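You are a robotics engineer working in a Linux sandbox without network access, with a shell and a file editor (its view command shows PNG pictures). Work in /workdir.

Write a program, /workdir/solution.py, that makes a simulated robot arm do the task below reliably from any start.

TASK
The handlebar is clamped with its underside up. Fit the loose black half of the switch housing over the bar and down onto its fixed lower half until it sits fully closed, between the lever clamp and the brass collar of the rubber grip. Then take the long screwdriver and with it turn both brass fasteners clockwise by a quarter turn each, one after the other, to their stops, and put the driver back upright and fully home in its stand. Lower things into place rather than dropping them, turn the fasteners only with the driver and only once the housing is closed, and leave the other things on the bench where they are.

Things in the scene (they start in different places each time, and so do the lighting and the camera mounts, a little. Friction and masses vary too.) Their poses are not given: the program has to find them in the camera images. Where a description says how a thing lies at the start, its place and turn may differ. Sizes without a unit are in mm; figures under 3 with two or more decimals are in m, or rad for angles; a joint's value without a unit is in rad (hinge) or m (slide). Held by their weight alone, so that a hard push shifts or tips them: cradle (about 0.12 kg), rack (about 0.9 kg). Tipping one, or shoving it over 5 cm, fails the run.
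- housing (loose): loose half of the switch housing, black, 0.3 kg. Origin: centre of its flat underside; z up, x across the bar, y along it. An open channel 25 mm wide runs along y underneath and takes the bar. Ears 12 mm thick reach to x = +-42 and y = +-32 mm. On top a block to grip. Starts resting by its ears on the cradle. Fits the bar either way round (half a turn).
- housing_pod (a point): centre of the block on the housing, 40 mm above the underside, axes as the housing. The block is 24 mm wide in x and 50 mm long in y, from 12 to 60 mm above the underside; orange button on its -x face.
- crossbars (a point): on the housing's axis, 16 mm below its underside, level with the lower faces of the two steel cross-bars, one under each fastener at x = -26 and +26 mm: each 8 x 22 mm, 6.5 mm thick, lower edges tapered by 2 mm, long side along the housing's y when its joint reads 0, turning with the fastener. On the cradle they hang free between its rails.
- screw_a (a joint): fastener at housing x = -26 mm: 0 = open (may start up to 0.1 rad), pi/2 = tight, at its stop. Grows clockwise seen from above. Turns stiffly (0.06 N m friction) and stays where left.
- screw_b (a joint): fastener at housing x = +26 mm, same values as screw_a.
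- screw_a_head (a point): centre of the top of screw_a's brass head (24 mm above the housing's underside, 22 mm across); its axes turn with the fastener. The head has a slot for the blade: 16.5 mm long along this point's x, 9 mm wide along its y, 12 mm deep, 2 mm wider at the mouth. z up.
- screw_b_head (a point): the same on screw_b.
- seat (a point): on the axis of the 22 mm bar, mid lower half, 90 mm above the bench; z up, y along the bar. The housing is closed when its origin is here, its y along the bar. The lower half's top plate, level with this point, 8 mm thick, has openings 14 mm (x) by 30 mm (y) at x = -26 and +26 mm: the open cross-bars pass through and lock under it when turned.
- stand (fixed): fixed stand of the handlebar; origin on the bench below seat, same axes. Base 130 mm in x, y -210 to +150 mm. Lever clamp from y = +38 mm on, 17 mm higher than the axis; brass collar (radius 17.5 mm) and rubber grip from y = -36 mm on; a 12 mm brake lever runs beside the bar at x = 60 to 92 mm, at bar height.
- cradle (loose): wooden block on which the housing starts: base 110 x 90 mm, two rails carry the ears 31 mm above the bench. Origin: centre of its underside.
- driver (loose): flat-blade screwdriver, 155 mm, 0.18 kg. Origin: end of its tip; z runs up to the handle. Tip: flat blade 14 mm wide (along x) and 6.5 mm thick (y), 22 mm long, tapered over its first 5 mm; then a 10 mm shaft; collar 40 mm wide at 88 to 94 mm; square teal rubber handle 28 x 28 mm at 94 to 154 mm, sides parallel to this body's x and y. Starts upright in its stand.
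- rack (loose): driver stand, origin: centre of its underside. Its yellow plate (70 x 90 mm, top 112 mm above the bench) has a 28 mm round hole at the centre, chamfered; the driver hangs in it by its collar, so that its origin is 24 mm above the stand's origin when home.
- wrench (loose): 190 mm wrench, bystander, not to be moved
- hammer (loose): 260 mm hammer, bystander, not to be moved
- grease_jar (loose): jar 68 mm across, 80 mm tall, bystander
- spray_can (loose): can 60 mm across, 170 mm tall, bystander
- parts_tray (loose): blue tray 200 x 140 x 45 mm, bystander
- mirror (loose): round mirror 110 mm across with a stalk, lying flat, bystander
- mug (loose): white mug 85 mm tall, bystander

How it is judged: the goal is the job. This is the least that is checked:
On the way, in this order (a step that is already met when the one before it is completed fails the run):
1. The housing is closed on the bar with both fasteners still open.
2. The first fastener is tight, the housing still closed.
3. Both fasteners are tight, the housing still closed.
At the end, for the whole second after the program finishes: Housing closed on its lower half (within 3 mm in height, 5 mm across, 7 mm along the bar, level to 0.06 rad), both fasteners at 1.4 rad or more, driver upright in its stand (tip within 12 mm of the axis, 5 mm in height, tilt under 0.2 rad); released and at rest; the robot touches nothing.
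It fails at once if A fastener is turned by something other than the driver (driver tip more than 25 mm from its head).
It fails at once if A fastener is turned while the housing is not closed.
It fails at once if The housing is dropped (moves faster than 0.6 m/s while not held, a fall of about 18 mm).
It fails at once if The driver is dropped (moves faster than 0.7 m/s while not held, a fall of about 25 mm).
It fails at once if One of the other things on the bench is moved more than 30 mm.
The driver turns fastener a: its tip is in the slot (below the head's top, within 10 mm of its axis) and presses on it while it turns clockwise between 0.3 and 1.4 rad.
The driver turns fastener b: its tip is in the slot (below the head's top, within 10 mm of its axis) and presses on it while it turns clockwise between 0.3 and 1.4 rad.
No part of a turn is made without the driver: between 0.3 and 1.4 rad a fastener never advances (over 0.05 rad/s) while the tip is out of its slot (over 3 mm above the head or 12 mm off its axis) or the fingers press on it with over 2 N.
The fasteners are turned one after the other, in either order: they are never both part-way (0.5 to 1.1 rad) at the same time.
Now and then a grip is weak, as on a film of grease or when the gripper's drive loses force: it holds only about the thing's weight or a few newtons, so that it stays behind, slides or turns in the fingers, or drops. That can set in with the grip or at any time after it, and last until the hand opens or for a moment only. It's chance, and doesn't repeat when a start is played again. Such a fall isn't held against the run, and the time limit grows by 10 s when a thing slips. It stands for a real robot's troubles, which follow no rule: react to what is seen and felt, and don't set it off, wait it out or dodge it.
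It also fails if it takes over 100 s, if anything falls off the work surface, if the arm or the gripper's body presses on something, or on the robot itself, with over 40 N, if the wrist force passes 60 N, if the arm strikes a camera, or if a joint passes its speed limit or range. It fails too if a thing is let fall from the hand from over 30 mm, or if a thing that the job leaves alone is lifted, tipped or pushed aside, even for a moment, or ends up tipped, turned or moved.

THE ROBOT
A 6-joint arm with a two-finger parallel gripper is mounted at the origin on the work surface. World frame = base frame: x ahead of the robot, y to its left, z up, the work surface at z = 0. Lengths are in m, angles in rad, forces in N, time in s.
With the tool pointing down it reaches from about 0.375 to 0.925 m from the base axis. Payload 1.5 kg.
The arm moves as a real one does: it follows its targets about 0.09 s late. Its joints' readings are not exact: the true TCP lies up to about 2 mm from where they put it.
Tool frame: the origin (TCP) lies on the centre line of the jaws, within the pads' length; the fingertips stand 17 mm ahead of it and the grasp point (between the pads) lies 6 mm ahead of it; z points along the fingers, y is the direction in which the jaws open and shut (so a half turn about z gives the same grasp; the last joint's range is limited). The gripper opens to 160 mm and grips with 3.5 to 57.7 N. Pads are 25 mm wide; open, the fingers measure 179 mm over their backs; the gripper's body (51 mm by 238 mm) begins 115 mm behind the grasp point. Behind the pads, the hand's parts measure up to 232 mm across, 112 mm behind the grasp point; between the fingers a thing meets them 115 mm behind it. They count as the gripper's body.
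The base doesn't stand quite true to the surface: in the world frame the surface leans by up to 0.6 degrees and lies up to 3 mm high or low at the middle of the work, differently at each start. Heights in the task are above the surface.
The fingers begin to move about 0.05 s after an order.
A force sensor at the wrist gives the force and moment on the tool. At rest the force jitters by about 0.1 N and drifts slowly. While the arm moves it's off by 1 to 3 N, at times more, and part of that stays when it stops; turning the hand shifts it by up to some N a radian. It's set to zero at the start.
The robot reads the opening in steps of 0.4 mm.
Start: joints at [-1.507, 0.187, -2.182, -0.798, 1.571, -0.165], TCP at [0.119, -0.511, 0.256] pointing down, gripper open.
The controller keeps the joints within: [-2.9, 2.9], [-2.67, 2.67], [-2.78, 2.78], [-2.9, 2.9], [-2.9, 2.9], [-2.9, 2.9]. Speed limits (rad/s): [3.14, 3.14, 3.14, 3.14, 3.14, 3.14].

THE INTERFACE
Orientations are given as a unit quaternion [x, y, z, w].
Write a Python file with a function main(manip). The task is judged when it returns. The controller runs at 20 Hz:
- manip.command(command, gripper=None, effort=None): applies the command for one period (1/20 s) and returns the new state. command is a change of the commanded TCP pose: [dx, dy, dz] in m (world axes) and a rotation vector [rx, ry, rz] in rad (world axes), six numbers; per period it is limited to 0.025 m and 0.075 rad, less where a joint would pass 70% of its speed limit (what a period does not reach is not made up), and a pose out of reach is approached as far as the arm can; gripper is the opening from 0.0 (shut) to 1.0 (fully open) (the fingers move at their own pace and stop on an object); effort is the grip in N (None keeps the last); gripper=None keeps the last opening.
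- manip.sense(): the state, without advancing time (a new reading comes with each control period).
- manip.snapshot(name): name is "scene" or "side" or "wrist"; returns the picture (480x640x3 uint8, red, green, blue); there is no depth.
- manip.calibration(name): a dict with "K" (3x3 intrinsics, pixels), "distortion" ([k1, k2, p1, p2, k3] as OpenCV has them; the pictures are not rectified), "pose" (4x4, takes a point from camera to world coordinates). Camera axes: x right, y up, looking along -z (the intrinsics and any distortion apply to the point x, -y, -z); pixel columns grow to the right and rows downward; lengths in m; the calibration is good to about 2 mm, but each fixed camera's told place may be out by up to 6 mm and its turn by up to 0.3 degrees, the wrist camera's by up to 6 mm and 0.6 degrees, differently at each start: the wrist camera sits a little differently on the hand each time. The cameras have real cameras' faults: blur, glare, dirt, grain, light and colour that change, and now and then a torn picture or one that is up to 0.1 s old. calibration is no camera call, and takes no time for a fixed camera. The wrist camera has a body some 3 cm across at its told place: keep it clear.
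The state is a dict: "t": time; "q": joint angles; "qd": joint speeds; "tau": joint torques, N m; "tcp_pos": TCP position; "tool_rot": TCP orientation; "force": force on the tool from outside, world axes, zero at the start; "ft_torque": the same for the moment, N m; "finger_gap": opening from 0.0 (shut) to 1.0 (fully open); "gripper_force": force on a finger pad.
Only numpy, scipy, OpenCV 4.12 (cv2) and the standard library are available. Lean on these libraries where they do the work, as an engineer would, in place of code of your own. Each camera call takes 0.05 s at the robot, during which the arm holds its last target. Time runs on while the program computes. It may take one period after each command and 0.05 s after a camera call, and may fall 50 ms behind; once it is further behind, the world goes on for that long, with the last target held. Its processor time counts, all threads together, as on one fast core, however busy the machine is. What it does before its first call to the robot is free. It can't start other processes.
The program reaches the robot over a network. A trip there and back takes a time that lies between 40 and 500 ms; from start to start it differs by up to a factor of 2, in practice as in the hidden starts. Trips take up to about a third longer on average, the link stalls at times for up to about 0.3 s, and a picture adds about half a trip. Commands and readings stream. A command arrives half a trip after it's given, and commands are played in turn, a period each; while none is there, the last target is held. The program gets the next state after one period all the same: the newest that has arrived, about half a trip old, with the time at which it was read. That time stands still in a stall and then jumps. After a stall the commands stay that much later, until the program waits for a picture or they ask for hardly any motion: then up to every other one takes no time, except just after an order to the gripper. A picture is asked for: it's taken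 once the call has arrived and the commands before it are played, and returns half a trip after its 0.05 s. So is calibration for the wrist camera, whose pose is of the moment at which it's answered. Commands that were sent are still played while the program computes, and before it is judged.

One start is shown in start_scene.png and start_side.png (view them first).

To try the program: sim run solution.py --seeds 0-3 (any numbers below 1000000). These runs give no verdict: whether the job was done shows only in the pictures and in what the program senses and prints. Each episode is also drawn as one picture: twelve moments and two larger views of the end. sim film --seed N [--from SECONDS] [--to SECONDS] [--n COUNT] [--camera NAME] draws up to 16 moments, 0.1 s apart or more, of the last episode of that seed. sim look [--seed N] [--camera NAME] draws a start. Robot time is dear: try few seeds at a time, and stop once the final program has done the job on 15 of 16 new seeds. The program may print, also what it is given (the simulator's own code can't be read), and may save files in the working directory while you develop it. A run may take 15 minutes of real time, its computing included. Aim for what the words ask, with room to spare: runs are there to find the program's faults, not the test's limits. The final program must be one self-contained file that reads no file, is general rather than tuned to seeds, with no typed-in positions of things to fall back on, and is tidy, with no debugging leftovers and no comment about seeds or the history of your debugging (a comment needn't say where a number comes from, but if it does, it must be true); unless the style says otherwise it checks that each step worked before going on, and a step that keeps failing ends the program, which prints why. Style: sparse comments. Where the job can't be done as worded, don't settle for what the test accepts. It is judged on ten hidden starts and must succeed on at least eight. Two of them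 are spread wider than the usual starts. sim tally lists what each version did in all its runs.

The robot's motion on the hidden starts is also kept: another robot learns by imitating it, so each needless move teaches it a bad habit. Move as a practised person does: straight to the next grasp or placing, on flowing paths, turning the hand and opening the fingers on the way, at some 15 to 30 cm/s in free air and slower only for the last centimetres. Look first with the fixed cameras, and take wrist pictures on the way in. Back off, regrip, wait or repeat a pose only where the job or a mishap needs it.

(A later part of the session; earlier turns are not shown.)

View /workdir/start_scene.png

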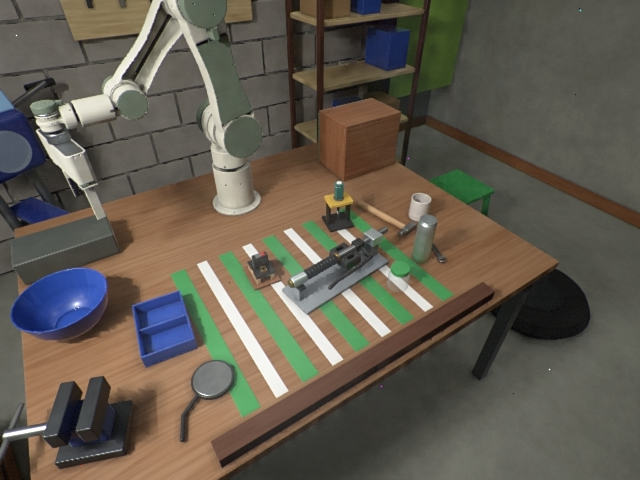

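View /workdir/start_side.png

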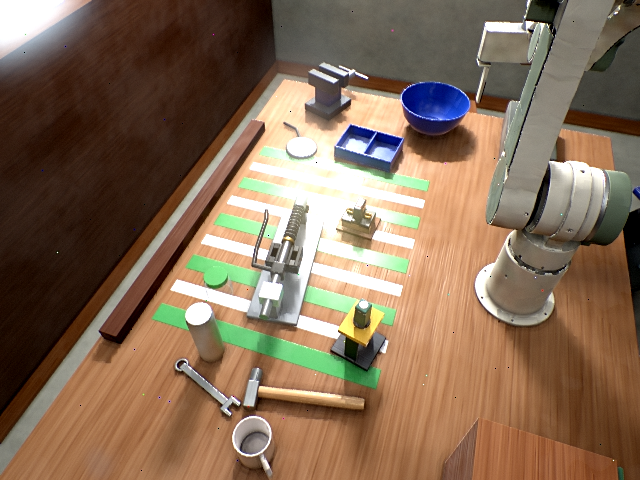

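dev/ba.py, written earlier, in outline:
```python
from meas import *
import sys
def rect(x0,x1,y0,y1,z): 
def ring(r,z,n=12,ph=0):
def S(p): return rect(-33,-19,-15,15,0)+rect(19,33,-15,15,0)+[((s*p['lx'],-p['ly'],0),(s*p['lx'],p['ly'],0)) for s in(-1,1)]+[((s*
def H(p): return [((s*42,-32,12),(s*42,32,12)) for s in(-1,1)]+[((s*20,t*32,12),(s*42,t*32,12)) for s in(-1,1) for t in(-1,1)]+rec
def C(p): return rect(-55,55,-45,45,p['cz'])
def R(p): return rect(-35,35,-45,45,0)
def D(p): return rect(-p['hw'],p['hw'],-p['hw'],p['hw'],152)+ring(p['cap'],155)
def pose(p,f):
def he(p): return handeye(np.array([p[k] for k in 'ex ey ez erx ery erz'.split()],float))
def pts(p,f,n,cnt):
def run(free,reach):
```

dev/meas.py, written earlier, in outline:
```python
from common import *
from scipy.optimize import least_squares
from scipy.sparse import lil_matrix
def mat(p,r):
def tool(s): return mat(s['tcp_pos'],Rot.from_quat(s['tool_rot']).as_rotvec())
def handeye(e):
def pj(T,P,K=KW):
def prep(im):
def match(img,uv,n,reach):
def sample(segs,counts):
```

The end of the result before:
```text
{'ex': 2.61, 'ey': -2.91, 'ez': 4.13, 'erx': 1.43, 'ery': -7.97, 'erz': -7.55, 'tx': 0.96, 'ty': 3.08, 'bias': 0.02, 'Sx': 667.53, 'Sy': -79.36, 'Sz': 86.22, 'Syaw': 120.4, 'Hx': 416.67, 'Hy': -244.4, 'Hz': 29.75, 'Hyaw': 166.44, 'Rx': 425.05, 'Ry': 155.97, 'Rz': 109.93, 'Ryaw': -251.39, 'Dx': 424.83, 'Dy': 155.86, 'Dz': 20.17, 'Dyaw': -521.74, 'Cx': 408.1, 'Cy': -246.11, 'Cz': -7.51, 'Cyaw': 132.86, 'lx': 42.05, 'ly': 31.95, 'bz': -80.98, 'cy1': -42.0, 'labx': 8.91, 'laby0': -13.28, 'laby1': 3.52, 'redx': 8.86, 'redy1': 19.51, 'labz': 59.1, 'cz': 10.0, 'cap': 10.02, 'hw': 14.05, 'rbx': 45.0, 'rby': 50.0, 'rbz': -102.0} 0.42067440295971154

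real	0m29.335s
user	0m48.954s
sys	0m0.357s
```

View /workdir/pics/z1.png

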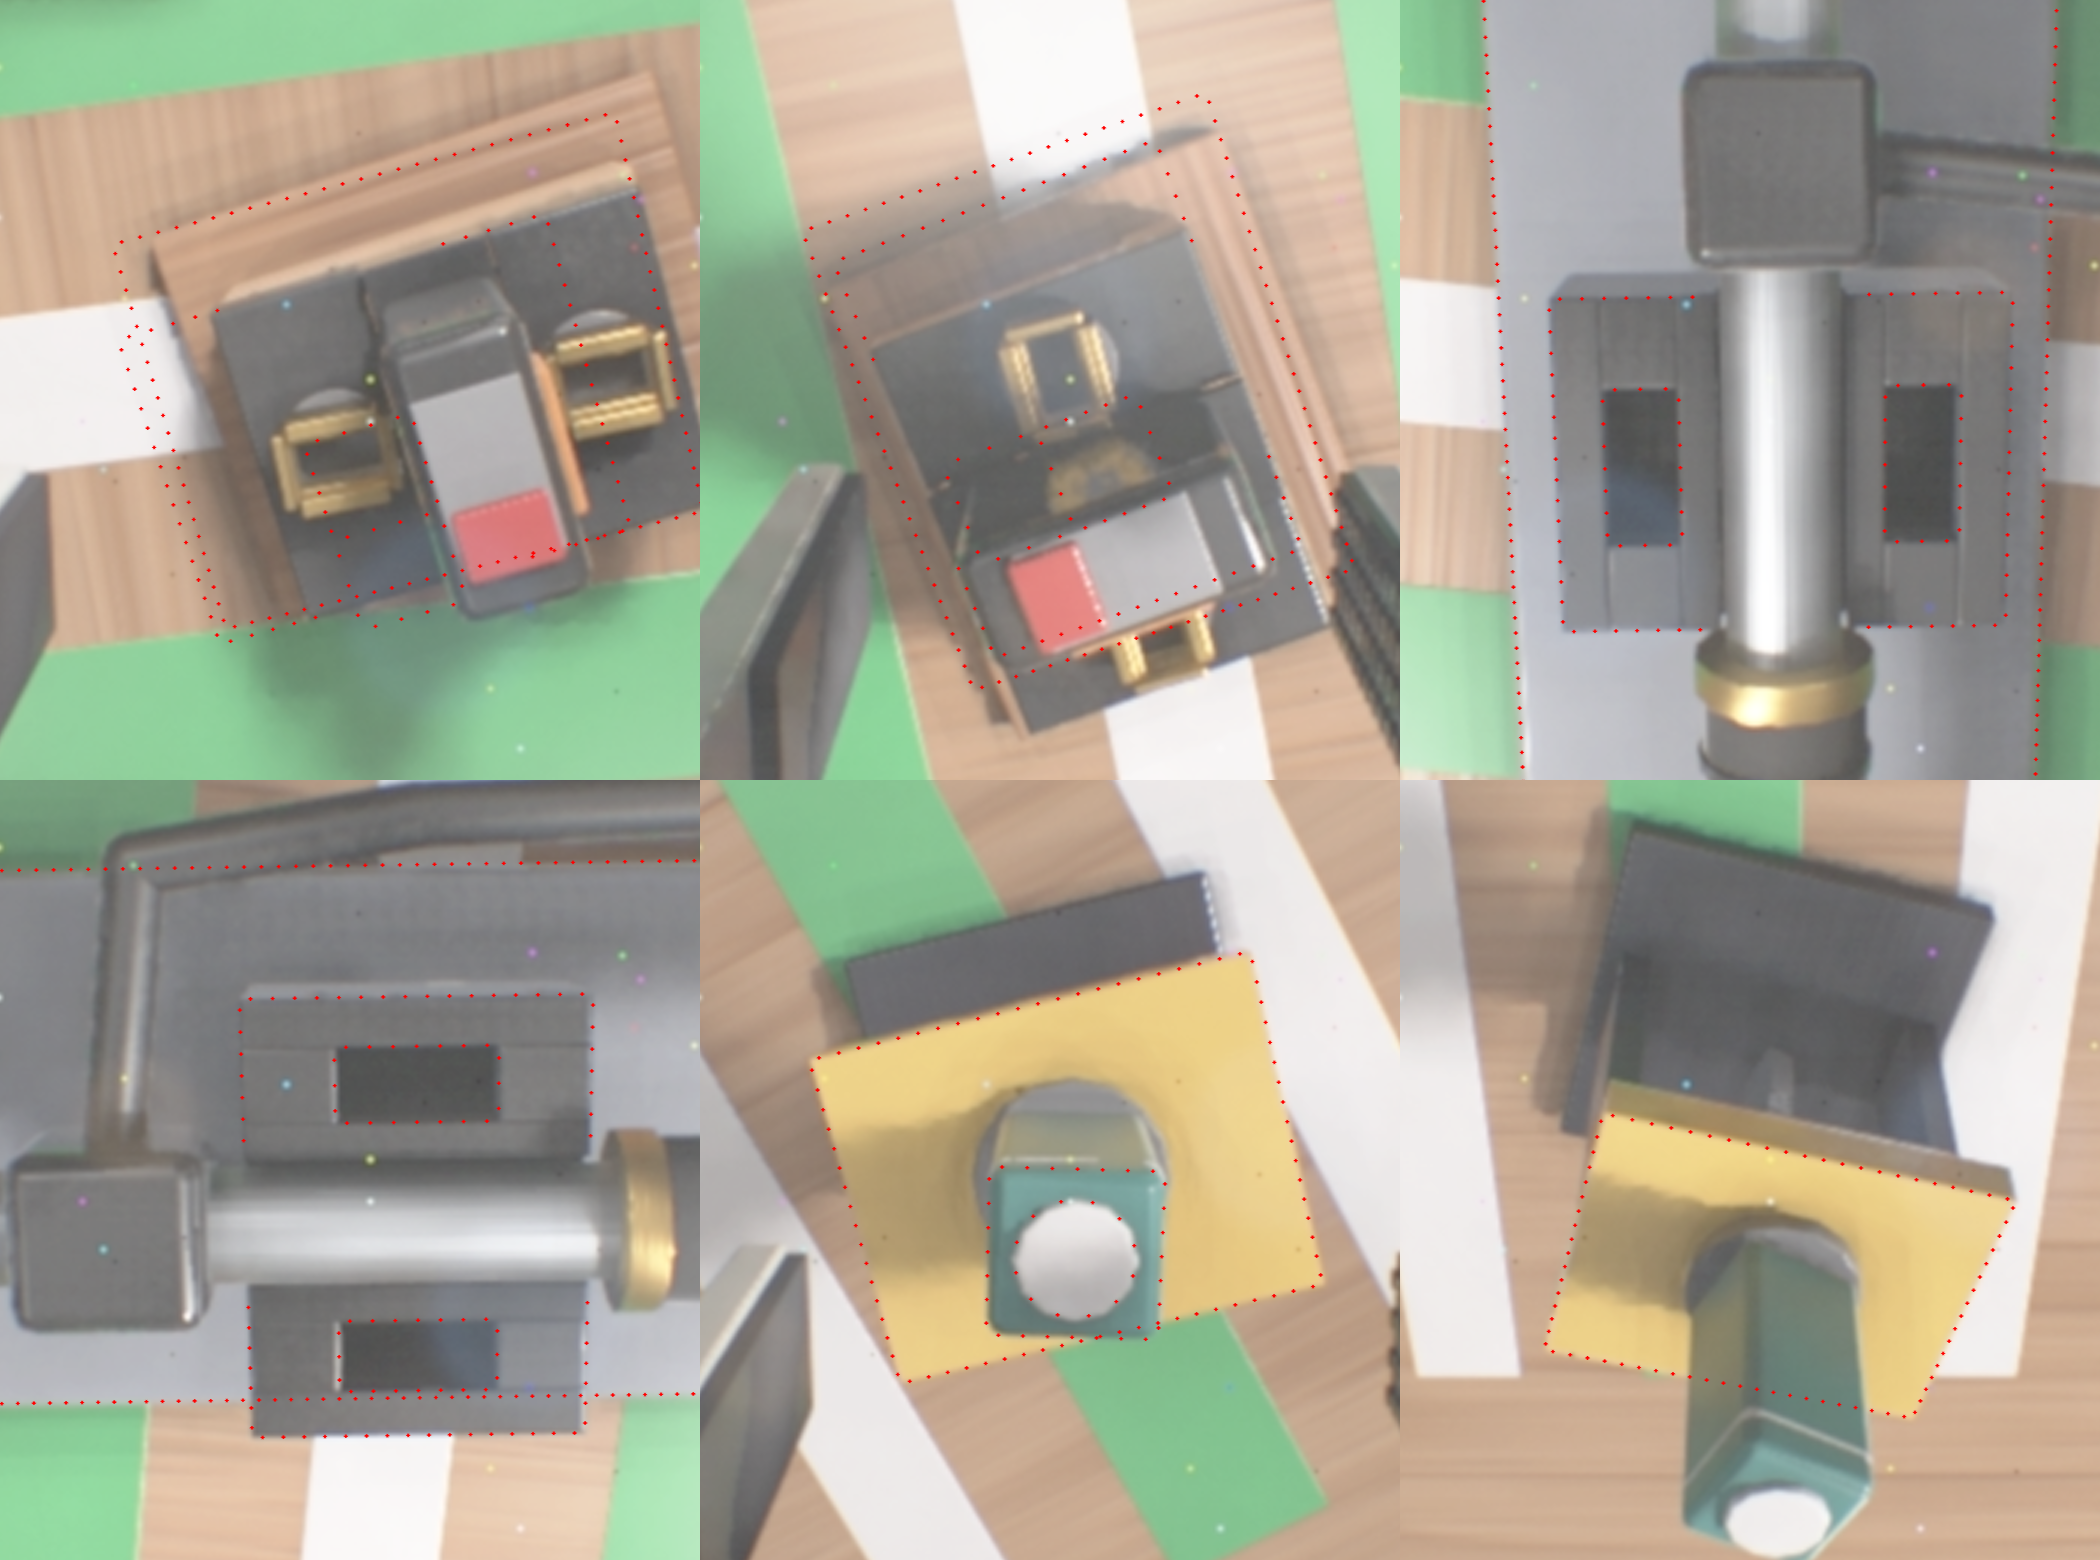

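```bash
cd /workdir/dev; cat > m7.py <<'E'
from ba import *
import ba
q=pickle.load(open('ba.pkl','rb'))
T=tool(PIC['h1'][1])@he(q)
uv=np.array([[85,345],[650,172],[757,575],[212,742]])/4+[250,110]
d=np.c_[(uv-KW[:2,2])/494.19,np.ones(4)]@T[:3,:3].T; W=T[:3,3]+d*((0.040-T[2,3])/d[:,2])[:,None]
print(W,W.mean(0)); v=W[0]-W[1]; yaw=np.arctan2(v[1],v[0]); print(yaw,np.linalg.norm(v))
for k in 'HC': q[k+'x'],q[k+'y']=W.mean(0)[:2]*1e3; q[k+'yaw']=yaw*1e3
q['Hz']=28;q['Cz']=-3
for k in 'labx laby0 laby1 redx redy1 labz'.split(): q[k]=p0[k]
p.update(q); p0.update({k:q[k] for k in poses})
run([k for k in poses if k[0] in 'HC'],4)
for reach in (6,4,3,2.5,2): r=run([k for k in p0 if k not in('cy1','rbx','rby','rbz','cz')],reach)
print({k:round(float(v),2) for k,v in p.items()}, np.median(np.abs(r.fun[r.fun!=0])))
pickle.dump(p,open('ba2.pkl','wb'))
out=[]
for n in 'h0 h1 h2 h3 s4 d2'.split():
    uv=np.vstack([pts(p,f,m,CNT[f])[0] for f,m in items if m==n]); out.append(draw(PIC[n][0],uv)[270:1050,650:1350])
save('z1',np.vstack([np.hstack(out[:3]),np.hstack(out[3:])]))
E
time python3 m7.py
cat > ortho.py <<'E'
from ba import *
p.update(pickle.load(open('ba2.pkl','rb')))
def ortho(n,f,z,xr,yr,sc,grid):
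    T=np.linalg.inv(tool(PIC[n][1])@he(p))@pose(p,f)
    ys,xs=np.meshgrid(np.arange(yr[0],yr[1],1/sc),np.arange(xr[0],xr[1],1/sc))
    uv=pj(T,np.c_[xs.ravel(),ys.ravel(),np.full(xs.size,z)]*1e-3).astype(np.float32).reshape(*xs.shape,2)
    im=cv2.remap(PIC[n][0],uv[...,0],uv[...,1],cv2.INTER_CUBIC); im=(255*(im/255.)**0.7).astype(np.uint8)
    o=im.copy()
    for x in range(xr[0],xr[1],grid): cv2.line(o,(0,int((x-xr[0])*sc)),(9999,int((x-xr[0])*sc)),(0,255,255),1); cv2.putText(im,str(x),(0,int((x-xr[0])*sc)),0,0.4,(255,0,0));
    for y in range(yr[0],yr[1],grid): cv2.line(o,(int((y-yr[0])*sc),0),(int((y-yr[0])*sc),9999),(0,255,255),1); cv2.putText(im,str(y),(int((y-yr[0])*sc),10),0,0.4,(255,0,0))
    return cv2.addWeighted(im,0.75,o,0.25,0)
if __name__=='__main__':
    save('z2',np.vstack([ortho('s0',S,0,(-80,100),(-240,200),4,20),ortho('s0',S,22,(-40,40),(-240,200),4,20),np.hstack([ortho(n,H,24,(-45,45),(-20,20),11,5) for n in('h0','h1','h2','h3')])]))
E
python3 ortho.py
```

View /workdir/pics/z1.png

View /workdir/pics/z2.png

```text
[[ 0.4447 -0.2702  0.04  ]
 [ 0.3626 -0.2849  0.04  ]
 [ 0.3519 -0.2245  0.04  ]
 [ 0.4344 -0.2085  0.04  ]] [ 0.3984 -0.247   0.04  ]
0.1763940798836613 0.08343953575356469
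{'ex': 2.3, 'ey': -2.96, 'ez': 4.29, 'erx': 0.9, 'ery': -7.46, 'erz': -6.27, 'tx': 0.09, 'ty': 3.41, 'bias': 0.05, 'Sx': 667.53, 'Sy': -79.33, 'Sz': 86.67, 'Syaw': 119.01, 'Hx': 399.28, 'Hy': -247.66, 'Hz': 30.24, 'Hyaw': 172.03, 'Rx': 425.03, 'Ry': 156.02, 'Rz': 110.08, 'Ryaw': -252.34, 'Dx': 424.76, 'Dy': 155.74, 'Dz': 20.64, 'Dyaw': -523.27, 'Cx': 397.14, 'Cy': -247.72, 'Cz': -2.94, 'Cyaw': 182.13, 'lx': 41.93, 'ly': 31.86, 'bz': -81.41, 'cy1': -42.0, 'labx': 8.94, 'laby0': -15.01, 'laby1': 4.2, 'redx': 8.96, 'redy1': 16.17, 'labz': 60.35, 'cz': 10.0, 'cap': 10.0, 'hw': 13.99, 'rbx': 45.0, 'rby': 50.0, 'rbz': -102.0} 0.37978125278113706

real	0m18.359s
user	0m29.193s
sys	0m0.377s
```

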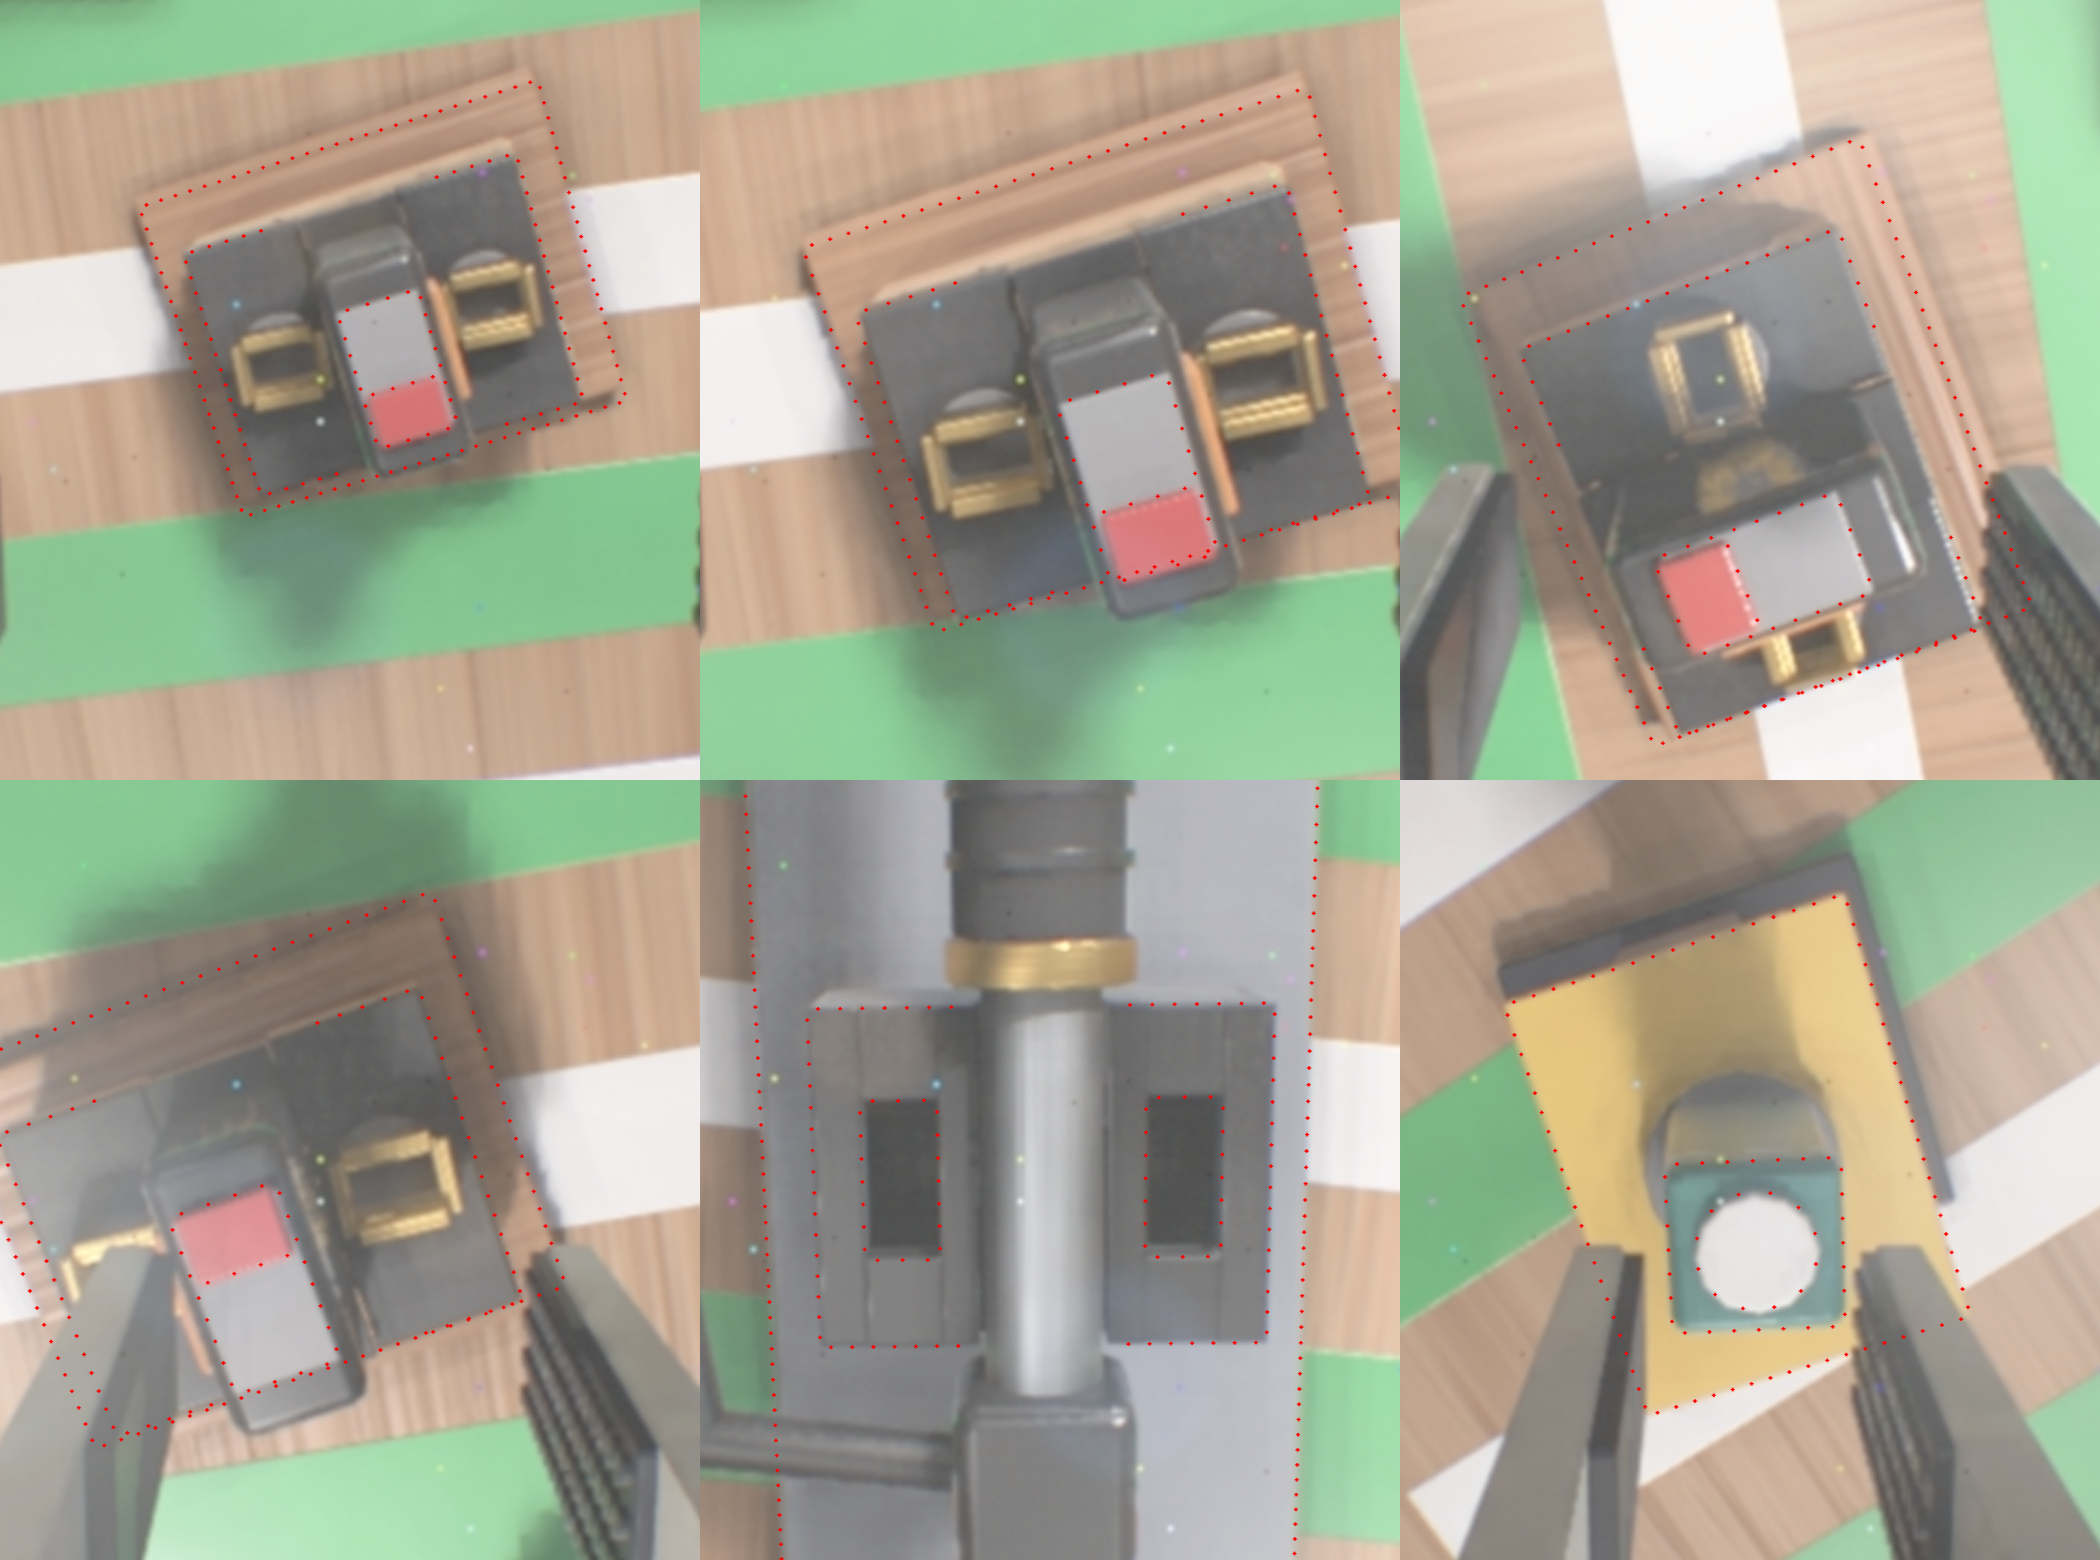

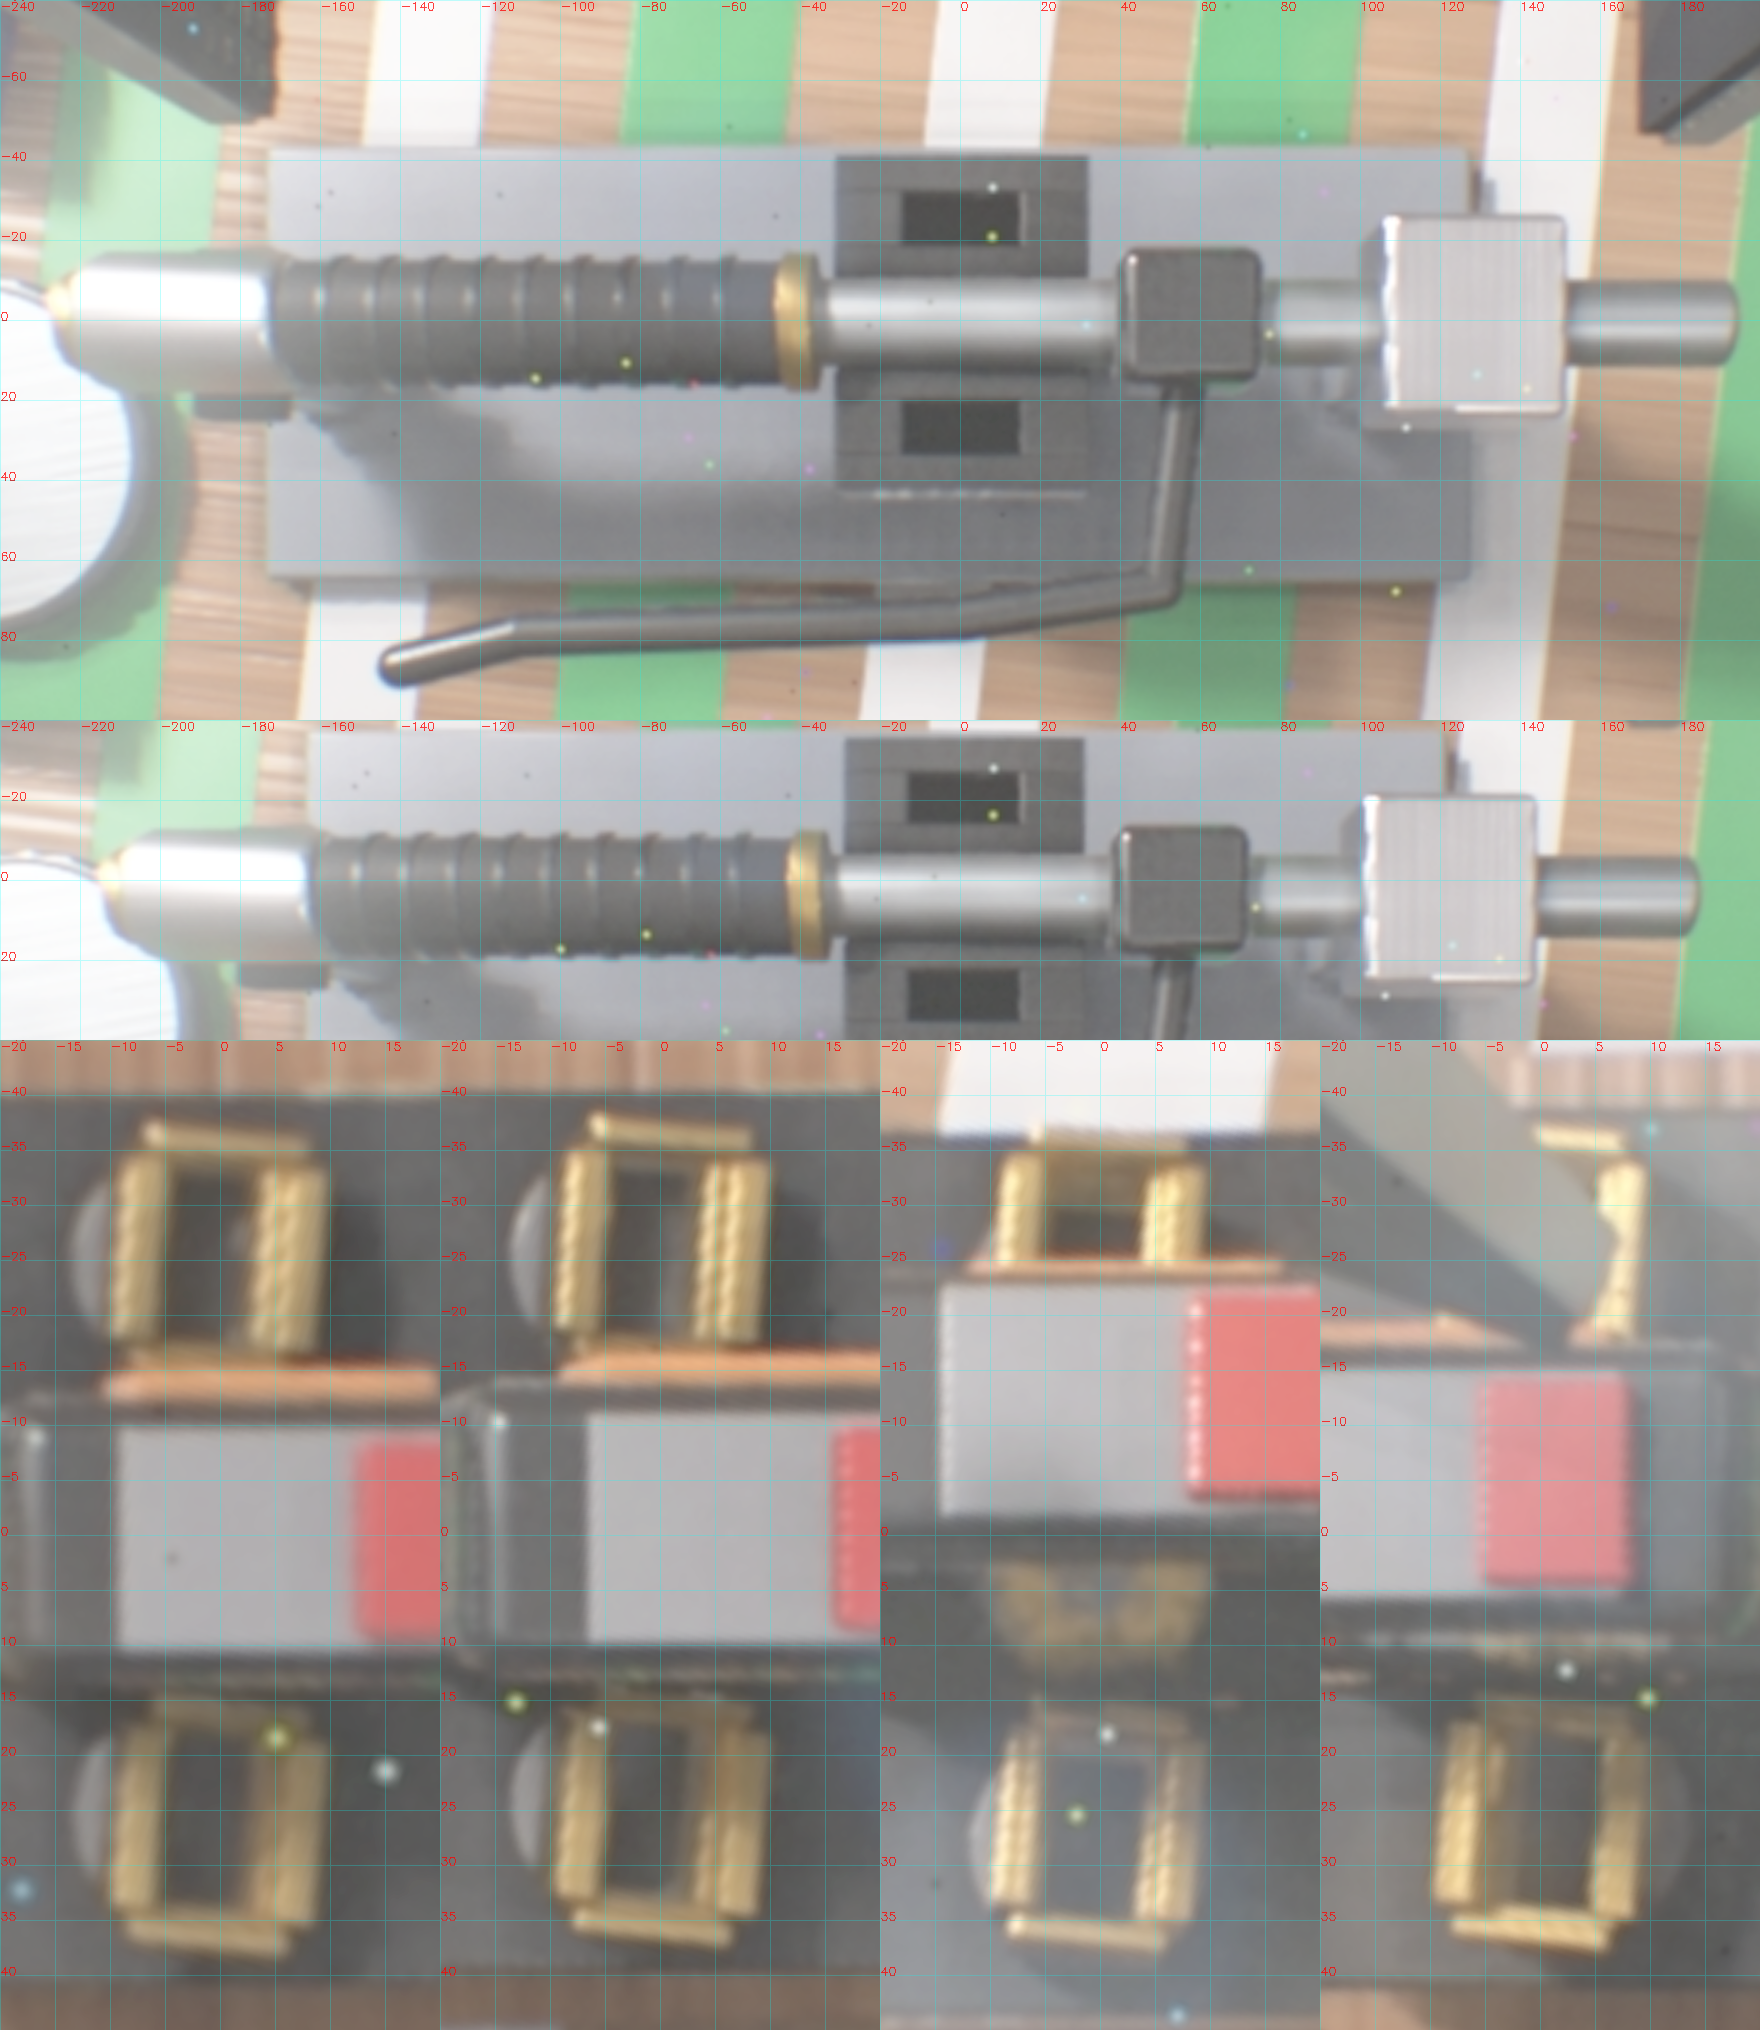

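```bash
cd /workdir/dev; cat > fing.py <<'E'
from meas import *
pics,log=pickle.load(open('/workdir/data/explore.pkl','rb'))
q=pickle.load(open('ba2.pkl','rb')); e9=np.array([q[k] for k in 'ex ey ez erx ery erz'.split()])
p0=dict(px=11.5,pt=3.5,pz0=-45,pz1=17,fx=13,fo=9.5,fo2=9.5,fz=17,ft=3.5,inL=0,inR=0,inR2=0,bz=-112,pxn=11.5,fxf=13,pxR=11.5)
def segs(p,g):
    S=[]
    for s in(-1,1):
        i=g+(p['inL'] if s<0 else p['inR']); i2=g+(p['inL'] if s<0 else p['inR2']); o=g+p['pt']
        S+=[((10,s*i,p['pz1']),(-10,s*i,p['pz1'])),((-p['px'],s*i2,13),(-p['px'],s*i2,-40)),((10,s*o,p['pz0']),(-10,s*o,p['pz0'])),
            ((p['pxn'],s*o,13),(p['pxn'],s*o,-40)),((p['fx'],s*(g+p['fo']),14),(p['fx'],s*(g+p['fo2']),-75)),
            ((-p['fxf'],s*(g+p['ft']),-50),(-p['fxf'],s*(g+p['ft']),-60)),((p['fx'],s*(g+4.5),p['fz']),(p['fx'],s*(g+8.5),p['fz'])),((-p['px'],s*(g+1.2),p['pz0']),(-p['px'],s*(g+2.4),p['pz0']))]
    S.append(((25.5,-40,p['bz']),(25.5,40,p['bz'])))
    return S
cnt=[8,14,10,14,20,4,2,1]*2+[30]
V=[(prep(im),s['finger_gap']*80,im) for n,im,s in pics]
p=dict(p0); p.update(e0=e9[0],e1=e9[1],e2=e9[2],e3=e9[3],e4=e9[4],e5=e9[5],bias=0); p0=dict(p)
def pts(p,g,e=None):
    if e is None: e=np.array([p['e%d'%i] for i in range(6)])
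    T=np.linalg.inv(handeye(e)); P,D=sample(segs(p,g),cnt); return pj(T,P),pj(T,P+1e-4*D)
def run(free,reach):
    obs=[]
    for im,g,_ in V:
        uv,u2=pts(p,g); t=u2-uv; t/=np.linalg.norm(t,axis=1)[:,None]; nn=np.c_[-t[:,1],t[:,0]]
        off,w,sg=match(im,uv,nn,reach); w[:-30]*=uv[:-30,1]<418; obs.append((uv+off[:,None]*nn,nn,w,sg))
    def res(x):
        q=dict(p);q.update(zip(free,x))
        return np.concatenate([(((pts(q,v[1])[0]-o[0])*o[1]).sum(1)+q['bias']*o[3])*o[2] for v,o in zip(V,obs)]+[(x-[p0[k] for k in free])/3])
    r=least_squares(res,[p[k] for k in free],loss='cauchy',f_scale=max(0.4,reach/6),max_nfev=15); p.update(zip(free,r.x)); return r
if __name__=='__main__':
    geo=[k for k in p if k[0]!='e' and k!='bias']
    for reach in (9,6,4,3,2): r=run(geo,reach)
    print({k:round(float(v),2) for k,v in p.items()}, np.median(np.abs(r.fun[r.fun!=0])))
    R=r.fun[:-len(geo)].reshape(len(V),-1); c=np.r_[0,np.cumsum(cnt)]
    for v,rr in zip(V,R): print(round(v[1]),np.array([np.median(rr[a:b]) for a,b in zip(c[:-1],c[1:])]).round(1))
    pickle.dump(p,open('fing.pkl','wb'))
    save('z1',np.vstack([draw(V[i][2],pts(p,V[i][1])[0])[690:1350] for i in (2,13,0)]))
E
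time python3 fing.py
```

View /workdir/pics/z1.png

```text
{'px': 11.19, 'pt': 2.74, 'pz0': -48.93, 'pz1': 17.08, 'fx': 11.84, 'fo': 9.42, 'fo2': 11.4, 'fz': 20.09, 'ft': 2.96, 'inL': -0.25, 'inR': 0.22, 'inR2': 0.97, 'bz': -111.93, 'pxn': 11.54, 'fxf': 12.11, 'pxR': 11.5, 'e0': 2.3, 'e1': -2.96, 'e2': 4.29, 'e3': 0.9, 'e4': -7.46, 'e5': -6.27, 'bias': 0.0} 0.2606709420673399
80 [ 0.2  0.4 -0.   0.7 -0.   0.4  0.5 -0.5  0.3  0.2  0.1  0.4  1.1  0.  -0.2  1.9  0. ]
48 [-0.1  0.  -0.   0.  -0.2  0.3  0.1 -0.4 -0.2 -0.1 -0.   2.   1.4  1.7  1.1  1.4  0. ]
48 [-0.2 -0.  -0.   0.  -0.1 -0.1  0.  -0.3 -0.1 -0.2 -0.   1.9  1.6  1.7  1.1  1.2  0. ]
32 [-0.  -0.2  0.  -0.3  0.1  0.6  0.1 -0.8  0.2 -0.4 -0.2  0.  -0.2  1.1  0.6  1.   0. ]
24 [-0.1 -0.4 -0.2 -0.4 -0.3  0.   0.3 -0.8 -0.1  0.2 -0.1  0.3  0.2 -0.   0.6 -0.   0. ]
80 [-0.   0.2  0.   0.8  0.3  1.1  0.8 -0.6  0.   0.1  0.2  1.7  0.   0.   1.1  2.1  0. ]
80 [-0.1  0.3 -0.   0.8  0.3  1.   0.9 -0.1 -0.2  0.4  0.2  1.6  0.   0.   0.   2.1  0. ]
80 [ 0.1  0.5 -0.1  0.3  0.1 -0.1  0.9  0.1  0.2  0.3  0.   1.3  0.5  0.   1.2  0.2  0. ]
64 [-0.1  0.  -0.2  0.3  0.   0.1  0.7 -0.  -0.1 -0.4 -0.1  1.   1.3  1.2  0.9  2.7  0. ]
64 [ 0.1  0.2  0.   0.4 -0.1  0.3  0.  -0.1  0.1 -0.1  0.1  0.5  2.   2.1  1.4  1.5  0. ]
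64 [-0.   0.1  0.   0.4 -0.1  0.1  0.  -0.1 -0.2  0.1  0.1  0.4  2.2  1.3  1.4  1.6  0. ]
40 [-0.2 -0.2  0.1  0.2 -0.1 -0.1  0.2 -0.5 -0.  -0.1 -0.2  0.2 -0.4  1.3  0.6  1.1  0. ]
40 [-0.3 -0.2  0.1  0.2 -0.1  0.1  0.3 -0.6  0.  -0.1 -0.1  0.2 -0.2  1.3  0.6  1.1  0. ]
14 [-0.1 -0.2  0.3  0.2 -0.1  0.6  0.1 -1.  -0.5 -1.7 -0.4  0.1 -0.3  0.2  0.3  1.2  0. ]
80 [ 0.2  0.2  0.   0.6  0.1  1.   0.8 -0.6  0.1  0.2  0.1  1.6  1.2  0.   1.2  2.   0. ]
80 [ 0.2  0.4 -0.1  0.2  0.2 -0.1  0.8 -0.2 -0.1  0.3  0.1  1.6  0.   0.   1.2  2.1  0. ]

real	0m6.782s
user	0m16.704s
sys	0m0.274s
```

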